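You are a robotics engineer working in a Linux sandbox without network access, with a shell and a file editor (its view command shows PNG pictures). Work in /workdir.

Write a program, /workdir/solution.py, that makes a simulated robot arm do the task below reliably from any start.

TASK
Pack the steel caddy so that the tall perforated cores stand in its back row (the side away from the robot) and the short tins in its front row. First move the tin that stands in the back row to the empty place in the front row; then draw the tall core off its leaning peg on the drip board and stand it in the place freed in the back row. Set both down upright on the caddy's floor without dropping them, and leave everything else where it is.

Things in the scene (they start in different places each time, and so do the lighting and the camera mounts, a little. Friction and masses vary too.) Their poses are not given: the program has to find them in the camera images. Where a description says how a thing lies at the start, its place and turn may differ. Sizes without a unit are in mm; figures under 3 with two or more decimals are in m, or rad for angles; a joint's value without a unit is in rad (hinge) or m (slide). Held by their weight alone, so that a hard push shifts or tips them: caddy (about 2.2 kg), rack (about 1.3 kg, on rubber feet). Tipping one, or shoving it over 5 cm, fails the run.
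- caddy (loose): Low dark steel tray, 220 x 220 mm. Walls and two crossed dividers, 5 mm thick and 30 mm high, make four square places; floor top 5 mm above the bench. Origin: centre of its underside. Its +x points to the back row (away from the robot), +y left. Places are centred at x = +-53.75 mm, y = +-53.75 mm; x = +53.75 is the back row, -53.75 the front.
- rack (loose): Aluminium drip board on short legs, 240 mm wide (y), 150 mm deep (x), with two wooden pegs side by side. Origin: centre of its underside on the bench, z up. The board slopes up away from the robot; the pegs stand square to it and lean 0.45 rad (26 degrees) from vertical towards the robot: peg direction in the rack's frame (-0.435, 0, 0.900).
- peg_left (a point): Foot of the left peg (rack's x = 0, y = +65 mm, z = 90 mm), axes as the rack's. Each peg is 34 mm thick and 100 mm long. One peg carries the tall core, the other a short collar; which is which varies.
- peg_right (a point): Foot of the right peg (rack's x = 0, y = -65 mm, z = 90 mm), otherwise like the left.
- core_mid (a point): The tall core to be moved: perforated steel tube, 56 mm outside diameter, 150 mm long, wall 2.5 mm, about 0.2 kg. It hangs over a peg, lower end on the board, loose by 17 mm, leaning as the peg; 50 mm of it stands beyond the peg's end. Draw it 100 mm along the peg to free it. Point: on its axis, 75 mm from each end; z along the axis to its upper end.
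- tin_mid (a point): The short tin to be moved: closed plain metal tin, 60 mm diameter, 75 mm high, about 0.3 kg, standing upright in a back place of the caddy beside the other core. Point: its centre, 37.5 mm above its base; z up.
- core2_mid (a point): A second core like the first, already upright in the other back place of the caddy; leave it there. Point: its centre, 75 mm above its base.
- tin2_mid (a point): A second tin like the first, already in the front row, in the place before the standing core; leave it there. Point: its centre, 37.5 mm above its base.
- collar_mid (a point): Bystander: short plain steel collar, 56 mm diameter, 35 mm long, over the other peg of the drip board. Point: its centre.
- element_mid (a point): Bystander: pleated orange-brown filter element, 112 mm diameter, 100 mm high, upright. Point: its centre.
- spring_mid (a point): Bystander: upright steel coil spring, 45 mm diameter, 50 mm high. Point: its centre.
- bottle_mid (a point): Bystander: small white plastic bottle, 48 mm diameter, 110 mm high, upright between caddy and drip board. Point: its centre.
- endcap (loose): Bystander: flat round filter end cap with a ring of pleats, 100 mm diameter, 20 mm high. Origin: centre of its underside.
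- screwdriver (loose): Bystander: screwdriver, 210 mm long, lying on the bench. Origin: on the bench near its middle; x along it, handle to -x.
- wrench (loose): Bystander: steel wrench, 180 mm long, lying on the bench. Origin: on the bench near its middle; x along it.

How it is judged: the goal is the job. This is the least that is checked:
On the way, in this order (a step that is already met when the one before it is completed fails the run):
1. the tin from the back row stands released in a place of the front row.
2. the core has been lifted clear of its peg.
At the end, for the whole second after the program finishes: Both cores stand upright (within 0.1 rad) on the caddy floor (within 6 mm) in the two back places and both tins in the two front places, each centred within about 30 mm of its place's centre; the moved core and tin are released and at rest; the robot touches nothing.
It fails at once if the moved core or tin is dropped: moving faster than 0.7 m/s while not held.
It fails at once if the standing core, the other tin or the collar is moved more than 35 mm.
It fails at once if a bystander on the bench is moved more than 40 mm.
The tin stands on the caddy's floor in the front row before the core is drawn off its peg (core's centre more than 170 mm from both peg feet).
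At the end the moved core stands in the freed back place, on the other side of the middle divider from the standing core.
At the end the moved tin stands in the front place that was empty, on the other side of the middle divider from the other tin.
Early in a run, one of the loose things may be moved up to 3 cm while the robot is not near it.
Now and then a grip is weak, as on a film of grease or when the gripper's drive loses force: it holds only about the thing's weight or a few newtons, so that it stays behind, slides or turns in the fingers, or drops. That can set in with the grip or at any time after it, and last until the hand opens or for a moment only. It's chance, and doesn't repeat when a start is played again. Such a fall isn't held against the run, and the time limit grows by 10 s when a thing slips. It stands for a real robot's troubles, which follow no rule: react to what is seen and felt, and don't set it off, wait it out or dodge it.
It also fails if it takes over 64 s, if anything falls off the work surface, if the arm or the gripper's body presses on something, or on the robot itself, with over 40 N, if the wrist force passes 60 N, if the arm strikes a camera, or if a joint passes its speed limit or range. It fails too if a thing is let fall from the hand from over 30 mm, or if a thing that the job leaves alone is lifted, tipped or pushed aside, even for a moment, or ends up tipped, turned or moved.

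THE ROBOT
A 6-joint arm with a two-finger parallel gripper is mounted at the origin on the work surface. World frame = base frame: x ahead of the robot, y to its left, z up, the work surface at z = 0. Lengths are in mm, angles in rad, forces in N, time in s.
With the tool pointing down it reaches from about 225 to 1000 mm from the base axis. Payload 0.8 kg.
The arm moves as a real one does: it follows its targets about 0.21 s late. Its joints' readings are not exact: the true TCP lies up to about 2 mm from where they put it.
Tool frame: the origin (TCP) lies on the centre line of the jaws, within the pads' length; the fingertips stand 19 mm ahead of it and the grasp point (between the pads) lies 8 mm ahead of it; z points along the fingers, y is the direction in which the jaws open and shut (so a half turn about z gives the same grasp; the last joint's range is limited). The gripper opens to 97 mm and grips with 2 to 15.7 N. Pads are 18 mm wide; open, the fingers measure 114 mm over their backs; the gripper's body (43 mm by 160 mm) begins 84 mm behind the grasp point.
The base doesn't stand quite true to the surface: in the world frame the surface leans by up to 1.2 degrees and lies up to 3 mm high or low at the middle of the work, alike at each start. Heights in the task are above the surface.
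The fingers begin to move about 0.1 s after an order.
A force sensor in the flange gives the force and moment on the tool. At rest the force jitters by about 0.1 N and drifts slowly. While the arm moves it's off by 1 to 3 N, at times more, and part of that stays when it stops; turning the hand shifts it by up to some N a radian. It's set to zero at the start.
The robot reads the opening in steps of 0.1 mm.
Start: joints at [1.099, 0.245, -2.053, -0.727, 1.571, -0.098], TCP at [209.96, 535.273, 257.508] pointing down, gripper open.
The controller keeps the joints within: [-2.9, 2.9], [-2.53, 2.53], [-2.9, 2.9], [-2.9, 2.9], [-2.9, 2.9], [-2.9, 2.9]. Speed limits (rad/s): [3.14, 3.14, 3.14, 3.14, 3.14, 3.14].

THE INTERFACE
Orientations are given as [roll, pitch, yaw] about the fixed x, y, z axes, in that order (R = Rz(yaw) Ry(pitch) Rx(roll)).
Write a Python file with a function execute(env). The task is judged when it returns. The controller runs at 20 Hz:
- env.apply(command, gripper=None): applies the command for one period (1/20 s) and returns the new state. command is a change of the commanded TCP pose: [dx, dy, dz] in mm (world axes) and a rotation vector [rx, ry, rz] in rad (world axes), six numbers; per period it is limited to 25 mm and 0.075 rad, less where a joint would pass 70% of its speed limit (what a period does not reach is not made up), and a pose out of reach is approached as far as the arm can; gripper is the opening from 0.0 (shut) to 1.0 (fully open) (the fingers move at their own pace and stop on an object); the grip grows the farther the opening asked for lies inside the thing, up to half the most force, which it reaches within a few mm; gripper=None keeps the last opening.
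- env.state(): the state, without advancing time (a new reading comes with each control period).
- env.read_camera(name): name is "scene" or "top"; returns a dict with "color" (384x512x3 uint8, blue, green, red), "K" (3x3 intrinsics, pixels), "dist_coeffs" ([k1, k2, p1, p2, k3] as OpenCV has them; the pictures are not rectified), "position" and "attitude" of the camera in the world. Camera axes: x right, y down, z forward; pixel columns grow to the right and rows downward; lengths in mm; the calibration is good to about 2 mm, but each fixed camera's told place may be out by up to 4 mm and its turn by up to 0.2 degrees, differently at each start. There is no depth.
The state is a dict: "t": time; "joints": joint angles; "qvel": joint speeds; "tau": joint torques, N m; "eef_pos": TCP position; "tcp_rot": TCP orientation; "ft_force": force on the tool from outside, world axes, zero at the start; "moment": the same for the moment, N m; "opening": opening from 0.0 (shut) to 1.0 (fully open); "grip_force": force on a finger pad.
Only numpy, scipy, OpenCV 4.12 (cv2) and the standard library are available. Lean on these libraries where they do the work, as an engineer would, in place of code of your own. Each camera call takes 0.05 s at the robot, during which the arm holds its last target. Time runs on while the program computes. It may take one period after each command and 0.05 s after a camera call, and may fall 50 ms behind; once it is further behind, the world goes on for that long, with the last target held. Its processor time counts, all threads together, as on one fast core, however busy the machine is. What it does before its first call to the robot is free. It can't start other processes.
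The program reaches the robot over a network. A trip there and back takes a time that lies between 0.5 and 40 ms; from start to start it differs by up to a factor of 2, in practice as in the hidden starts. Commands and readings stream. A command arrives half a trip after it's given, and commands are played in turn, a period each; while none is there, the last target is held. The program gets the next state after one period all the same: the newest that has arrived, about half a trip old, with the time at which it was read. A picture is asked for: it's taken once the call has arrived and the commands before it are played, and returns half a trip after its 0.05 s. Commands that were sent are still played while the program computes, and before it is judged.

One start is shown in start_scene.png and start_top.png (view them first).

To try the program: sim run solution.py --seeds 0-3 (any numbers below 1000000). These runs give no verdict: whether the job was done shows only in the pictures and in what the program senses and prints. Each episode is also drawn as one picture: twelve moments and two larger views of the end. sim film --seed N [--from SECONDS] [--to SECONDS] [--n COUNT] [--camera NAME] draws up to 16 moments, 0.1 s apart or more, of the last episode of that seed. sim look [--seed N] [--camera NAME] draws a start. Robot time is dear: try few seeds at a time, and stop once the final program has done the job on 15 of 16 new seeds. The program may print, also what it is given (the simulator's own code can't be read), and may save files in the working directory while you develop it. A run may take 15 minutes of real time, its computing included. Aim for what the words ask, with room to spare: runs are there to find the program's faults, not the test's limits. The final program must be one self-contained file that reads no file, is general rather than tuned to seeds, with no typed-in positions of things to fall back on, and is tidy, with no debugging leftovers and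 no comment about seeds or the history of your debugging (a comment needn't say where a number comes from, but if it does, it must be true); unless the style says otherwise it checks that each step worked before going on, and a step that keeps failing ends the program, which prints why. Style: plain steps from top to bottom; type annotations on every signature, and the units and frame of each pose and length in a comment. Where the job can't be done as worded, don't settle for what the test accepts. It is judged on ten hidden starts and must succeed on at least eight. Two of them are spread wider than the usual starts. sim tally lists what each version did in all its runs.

View /workdir/start_scene.png

View /workdir/start_top.png

```bash
cd /workdir; ls -la; sim --help; sim run --help; sim look --help; sim film --help; nproc; python3 -V; python3 -c "import numpy,scipy,cv2;print(numpy.__version__,scipy.__version__,cv2.__version__)"
```

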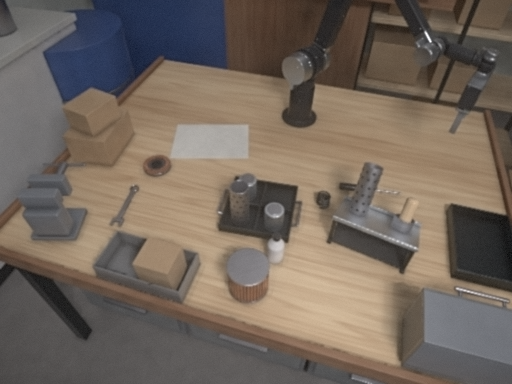

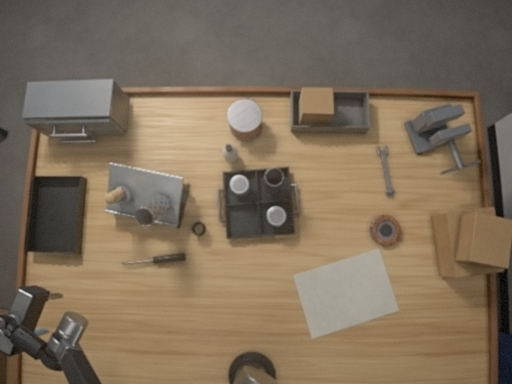

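```text
total 500
drwxr-xr-x  3 agent agent   4096 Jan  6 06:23 .
drwxr-xr-x 23 root  root    4096 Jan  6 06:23 ..
drwxr-xr-x  2 agent agent   4096 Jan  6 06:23 pics
-rw-r--r--  1 agent agent 254728 Jan  1  1970 start_scene.png
-rw-r--r--  1 agent agent 240748 Jan  1  1970 start_top.png
usage: sim [-h] {run,look,film,tally} ...

positional arguments:
  {run,look,film,tally}

options:
  -h, --help            show this help message and exit
usage: sim run [-h] [--seeds SEEDS] [--film] program

positional arguments:
  program

options:
  -h, --help     show this help message and exit
  --seeds SEEDS
  --film
usage: sim look [-h] [--seed SEED] [--camera CAMERA]

options:
  -h, --help       show this help message and exit
  --seed SEED
  --camera CAMERA
usage: sim film [-h] [--seed SEED] [--from START] [--to STOP] [--n N]
                [--camera CAMERA]

options:
  -h, --help       show this help message and exit
  --seed SEED
  --from START
  --to STOP
  --n N
  --camera CAMERA
4
Python 3.13.15
2.3.5 1.16.1 4.12.0
```

```bash
cd /workdir; mkdir -p data; cat > cap.py <<'E'
import numpy as np, pickle, os, time
def execute(env):
    d={'state':env.state()}
    for n in ('scene','top'):
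        d[n]=[env.read_camera(n) for _ in range(2)]
    k=len(os.listdir('/workdir/data'))
    tag=int(abs(d['top'][0]['position'][0]*1000))
    pickle.dump(d,open(f'/workdir/data/c{tag}.pkl','wb'))
    print(tag,d['state'])
    for n in ('scene','top'):
        print({k:v for k,v in d[n][0].items() if k!='color'})
E
sim run cap.py --seeds 0-1; ls -la data pics; sim tally
```

```text
seed 0: ran (1.61 s)
  peaks (forces smoothed over 0.04 s; joint_speed as a share of its limit): {'wrist_N': 0.02, 'joint_speed': 0.0}
  printed:
    371413 {'t': 0.0, 'joints': array([ 1.09860829,  0.24579338, -2.05319471, -0.72615504,  1.57080927,
           -0.09841058]), 'qvel': array([ 6.59232485e-04, -8.79912974e-05, -1.66767089e-03, -4.06080904e-04,
           -4.03357422e-05, -1.43548447e-04]), 'tau': array([-1.84551734e-01, -1.84307424e+01,  1.00634142e+01, -1.49912523e+00,
           -8.23045180e-03,  3.06439202e-03]), 'eef_pos': array([209.74544808, 534.86662107, 256.7446496 ]), 'tcp_rot': array([-3.14137966e+00,  2.02560522e-03,  1.19701907e+00]), 'ft_force': array([0., 0., 0.]), 'moment': array([-8.50271696e-05, -1.19635944e-03,  7.23690267e-04]), 'grip_force': 0.0, 'opening': 0.9995443247721624}
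    {'K': array([[364.5925335 ,   0.        , 253.80176486],
           [  0.        , 364.5925335 , 188.60047319],
           [  0.        ,   0.        ,   1.        ]]), 'dist_coeffs': array([-0.04591667,  0.        ,  0.        ,  0.        ,  0.        ]), 'position': array([1275.29080514,  198.75938461,  917.38165   ]), 'attitude': array([-2.39431799, -0.0134613 ,  1.87495366])}
    {'K': array([[381.15499732,   0.        , 257.97067435],
           [  0.        , 381.15499732, 191.80852171],
           [  0.        ,   0.        ,   1.        ]]), 'dist_coeffs': array([-0.11739025,  0.        ,  0.        ,  0.        ,  0.        ]), 'position': array([ 371.41316932,  -32.65753545, 1239.98525989]), 'attitude': array([-2.96754934e+00,  2.11451890e-03, -1.57667023e+00])}
seed 1: ran (1.58 s)
  peaks (forces smoothed over 0.04 s; joint_speed as a share of its limit): {'wrist_N': 0.02, 'joint_speed': 0.0}
  printed:
    356675 {'t': 0.0, 'joints': array([ 1.09861316,  0.24579785, -2.05320151, -0.72615989,  1.57081065,
           -0.09839769]), 'qvel': array([ 6.21798199e-05,  3.32889192e-04, -1.54032985e-03, -8.26802543e-05,
            1.62107546e-03,  6.09794905e-04]), 'tau': array([-1.82907132e-01, -1.84406873e+01,  1.00671678e+01, -1.49799896e+00,
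            1.50075434e-04,  7.09321783e-03]), 'eef_pos': array([209.74161679, 534.86582752, 256.73973487]), 'tcp_rot': array([-3.14137769e+00,  2.03185411e-03,  1.19701106e+00]), 'ft_force': array([0., 0., 0.]), 'moment': array([0.01386649, 0.00924379, 0.00522504]), 'grip_force': 0.0, 'opening': 0.9995443247721624}
    {'K': array([[364.5925335 ,   0.        , 253.80176486],
           [  0.        , 364.5925335 , 188.60047319],
           [  0.        ,   0.        ,   1.        ]]), 'dist_coeffs': array([-0.04591667,  0.        ,  0.        ,  0.        ,  0.        ]), 'position': array([1276.74605034,  176.90979608,  880.81150619]), 'attitude': array([-2.37891024, -0.01358519,  1.83389914])}
    {'K': array([[381.15499732,   0.        , 257.97067435],
           [  0.        , 381.15499732, 191.80852171],
           [  0.        ,   0.        ,   1.        ]]), 'dist_coeffs': array([-0.11739025,  0.        ,  0.        ,  0.        ,  0.        ]), 'position': array([ 356.6755392 ,  -22.93245181, 1262.86514591]), 'attitude': array([-2.95952244,  0.00715382, -1.5907472 ])}
2 run
data:
total 4624
drwxr-xr-x 2 agent agent    4096 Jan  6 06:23 .
drwxr-xr-x 4 agent agent    4096 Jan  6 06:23 ..
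-rw-r--r-- 1 agent agent 2361468 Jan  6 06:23 c356675.pkl
-rw-r--r-- 1 agent agent 2361468 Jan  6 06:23 c371413.pkl

pics:
total 8
drwxr-xr-x 2 agent agent 4096 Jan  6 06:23 .
drwxr-xr-x 4 agent agent 4096 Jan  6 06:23 ..
version 1, cap.py: 2 runs, on seeds 0-1; peak wrist force 0 N, highest fall 0 mm, largest shift of a thing to be left alone 0 mm
The program as it stands hasn't run.
```

```bash
cd /workdir; sed -i '/for n in (.scene.,.top.):$/{x;s/^/x/;/xx/{x;d};x}; /print({k/d; s/print(tag,d\[.state.\])/print(tag)/' cap.py; cat cap.py; sim run cap.py --seeds 2-15 > cap.log; grep -v peaks cap.log | tr -d '\n'; sim look --seed 0; ls pics
```

```text
import numpy as np, pickle, os, time
def execute(env):
    d={'state':env.state()}
    for n in ('scene','top'):
        d[n]=[env.read_camera(n) for _ in range(2)]
    k=len(os.listdir('/workdir/data'))
    tag=int(abs(d['top'][0]['position'][0]*1000))
    pickle.dump(d,open(f'/workdir/data/c{tag}.pkl','wb'))
    print(tag)
seed 2: ran (1.61 s)  printed:    366391seed 3: ran (1.57 s)  printed:    379669seed 4: ran (1.57 s)  printed:    357376seed 5: ran (1.6 s)  printed:    365477seed 6: ran (1.6 s)  printed:    393538seed 7: ran (1.59 s)  printed:    353760seed 8: ran (1.57 s)  printed:    387556seed 9: ran (1.6 s)  printed:    364784seed 10: ran (1.59 s)  printed:    392416seed 11: ran (1.57 s)  printed:    363814seed 12: ran (1.62 s)  printed:    376186seed 13: ran (1.57 s)  printed:    390015seed 14: ran (1.6 s)  printed:    387036seed 15: ran (1.61 s)  printed:    36200614 runpicture: /workdir/pics/look_1.png
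look_1.png
```

```bash
cd /workdir; i=0; for t in 371413 356675 366391 379669 357376 365477 393538 353760 387556 364784 392416 363814 376186 390015 387036 362006; do mv data/c$t.pkl data/s$i.pkl; i=$((i+1)); done
cat > mont.py <<'E'
import pickle,cv2,numpy as np
for n in ('top','scene'):
    ims=[pickle.load(open(f'data/s{i}.pkl','rb'))[n][0]['color'] for i in range(16)]
    ims=[cv2.resize(im[70:300,50:380] if n=='top' else im[110:340,150:480],None,fx=1.5,fy=1.5,interpolation=cv2.INTER_CUBIC) for im in ims]
    cv2.imwrite(f'pics/m_{n}.png',np.vstack([np.hstack(ims[r*4:r*4+4]) for r in range(4)]))
d=pickle.load(open('data/s0.pkl','rb'))
cv2.imwrite('pics/z.png',np.vstack([cv2.resize(d['top'][0]['color'][130:270,80:330],None,fx=6,fy=6,interpolation=cv2.INTER_CUBIC),cv2.resize(d['scene'][0]['color'][145:285,200:450],None,fx=6,fy=6,interpolation=cv2.INTER_CUBIC)]))
print((d['top'][0]['color'].astype(float)-d['top'][1]['color']).std())
E
python3 mont.py
```

View /workdir/pics/m_top.png

View /workdir/pics/m_scene.png

View /workdir/pics/z.png

```text
2.133734062641386
```

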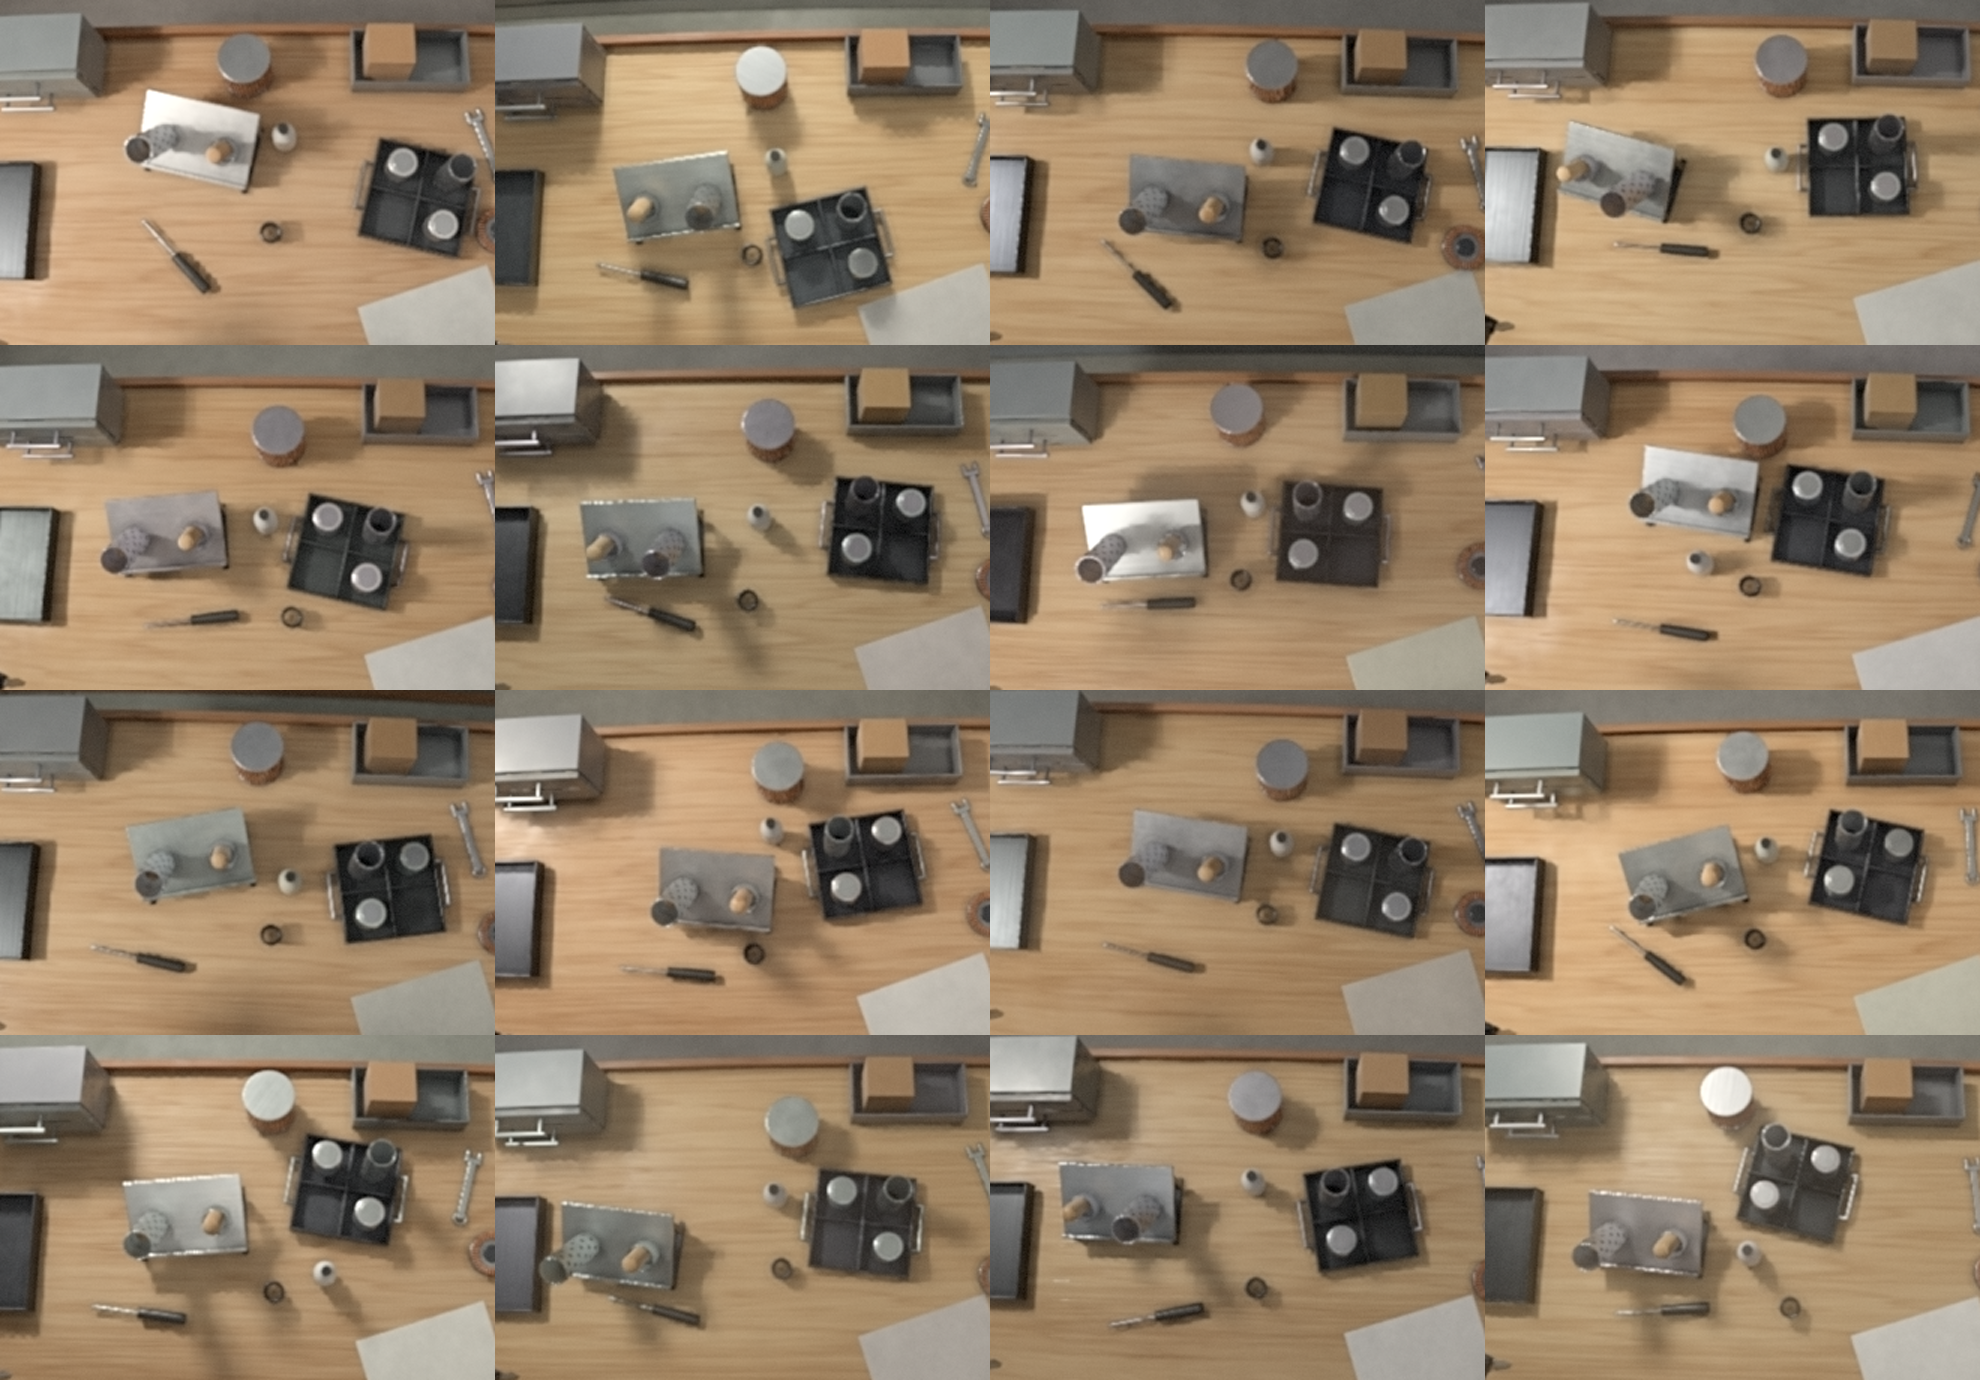

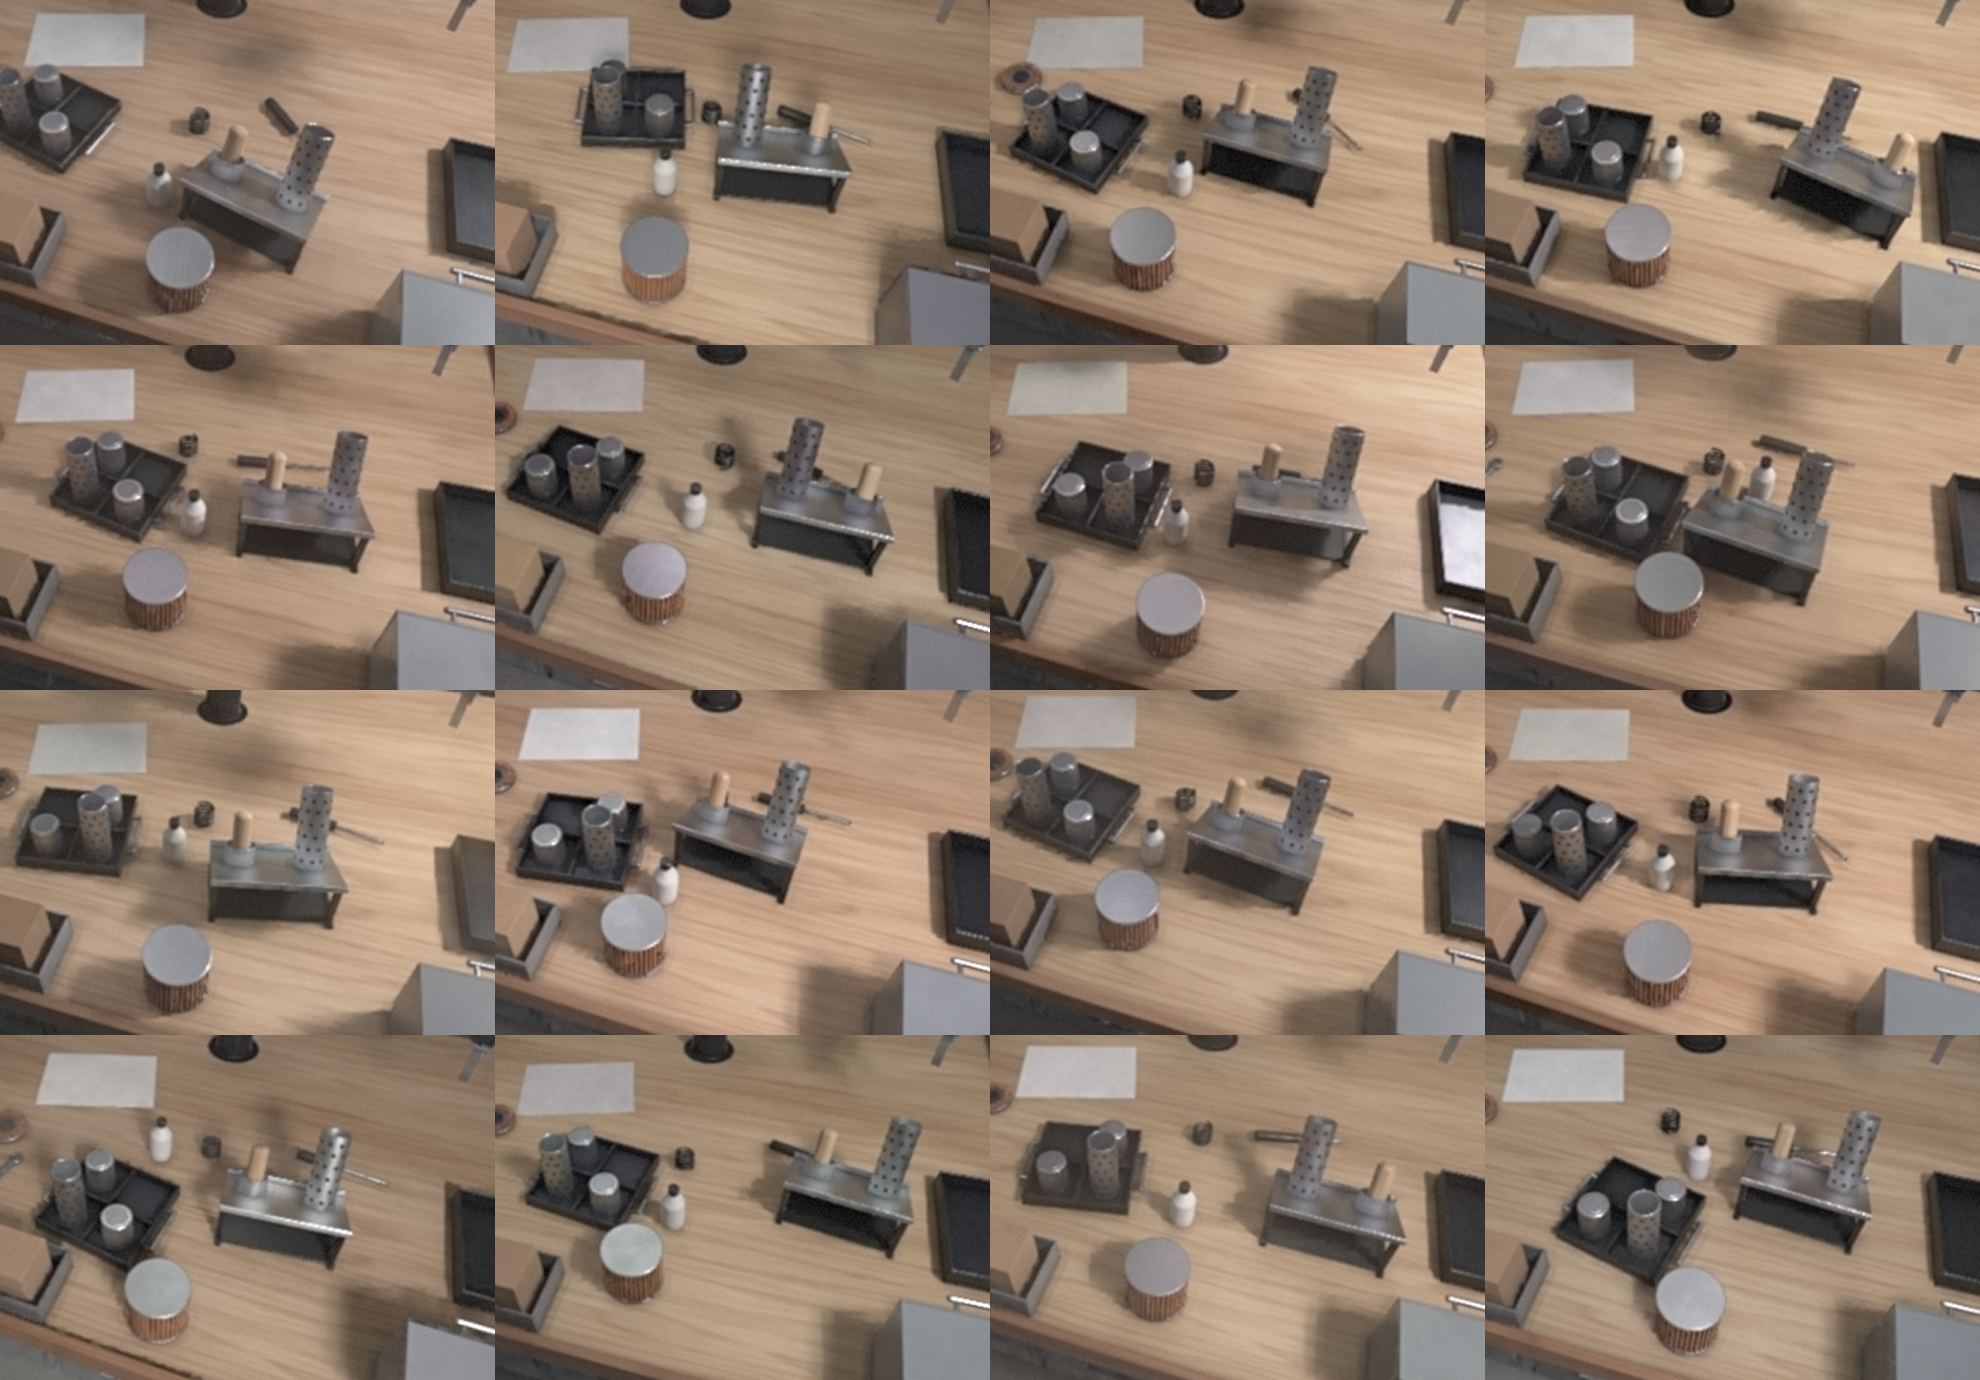

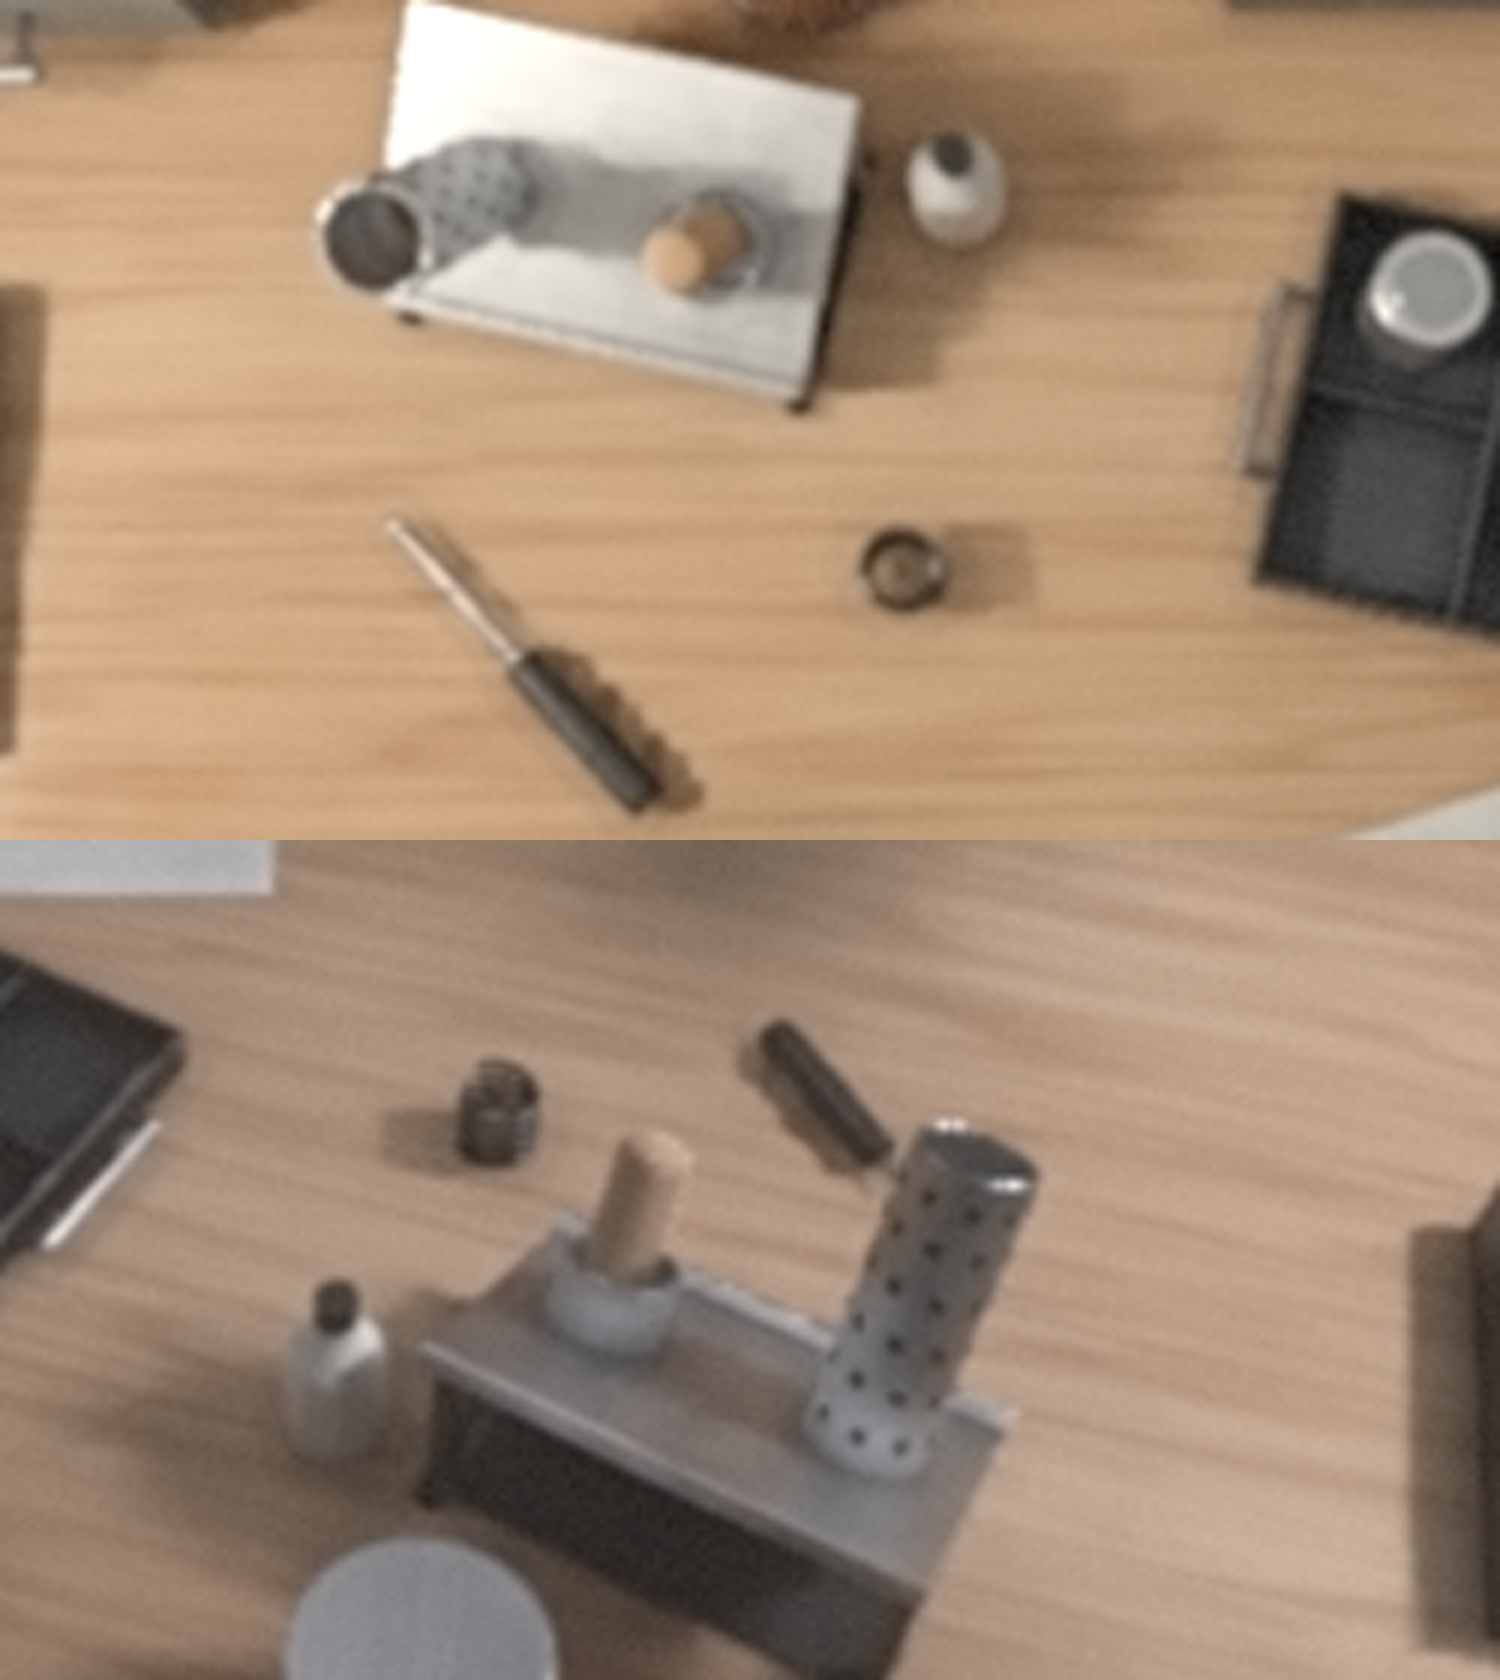

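```bash
cd /workdir; cat > v0.py <<'E'
import pickle,cv2,numpy as np
ims=[]
for i in (0,4,6,9,13,14):
    d=pickle.load(open(f'data/s{i}.pkl','rb'))
    row=[]
    for n in ('top','scene'):
        im=np.mean([x['color'] for x in d[n]],0).astype(np.float32)+8
        c=np.log(im[...,2]/im[...,0]); L=np.log(im.mean(2))
        sl=np.s_[70:300,50:380] if n=='top' else np.s_[110:340,130:460]
        row+= [np.clip(c[sl]*300+40,0,255)]
        g=np.sqrt(sum(cv2.Sobel(a,cv2.CV_32F,dx,1-dx,scale=1/8)**2 for a in (L,2.5*c) for dx in (0,1)))
        row+=[np.clip(g[sl]*800,0,255)]
    ims.append(np.hstack(row))
cv2.imwrite('pics/z.png',cv2.resize(np.vstack(ims[:4]),None,fx=1.5,fy=1.5))
d=pickle.load(open('data/s12.pkl','rb'));e=pickle.load(open('data/s14.pkl','rb'))
f=lambda d,n,y,x:cv2.resize((255*(np.mean([a['color'] for a in d[n]],0)[y:y+120,x:x+240]/255)**.7).astype(np.uint8),None,fx=4,fy=4,interpolation=cv2.INTER_CUBIC)
cv2.imwrite('pics/z2.png',np.vstack([np.hstack([f(d,'top',125,110),f(d,'scene',160,160)]),np.hstack([f(e,'top',125,90),f(e,'scene',155,170)])]))
E
python3 v0.py
```

View /workdir/pics/z.png

View /workdir/pics/z2.png

```text
[ WARN:0@0.332] global loadsave.cpp:1063 imwrite_ Unsupported depth image for selected encoder is fallbacked to CV_8U.
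```

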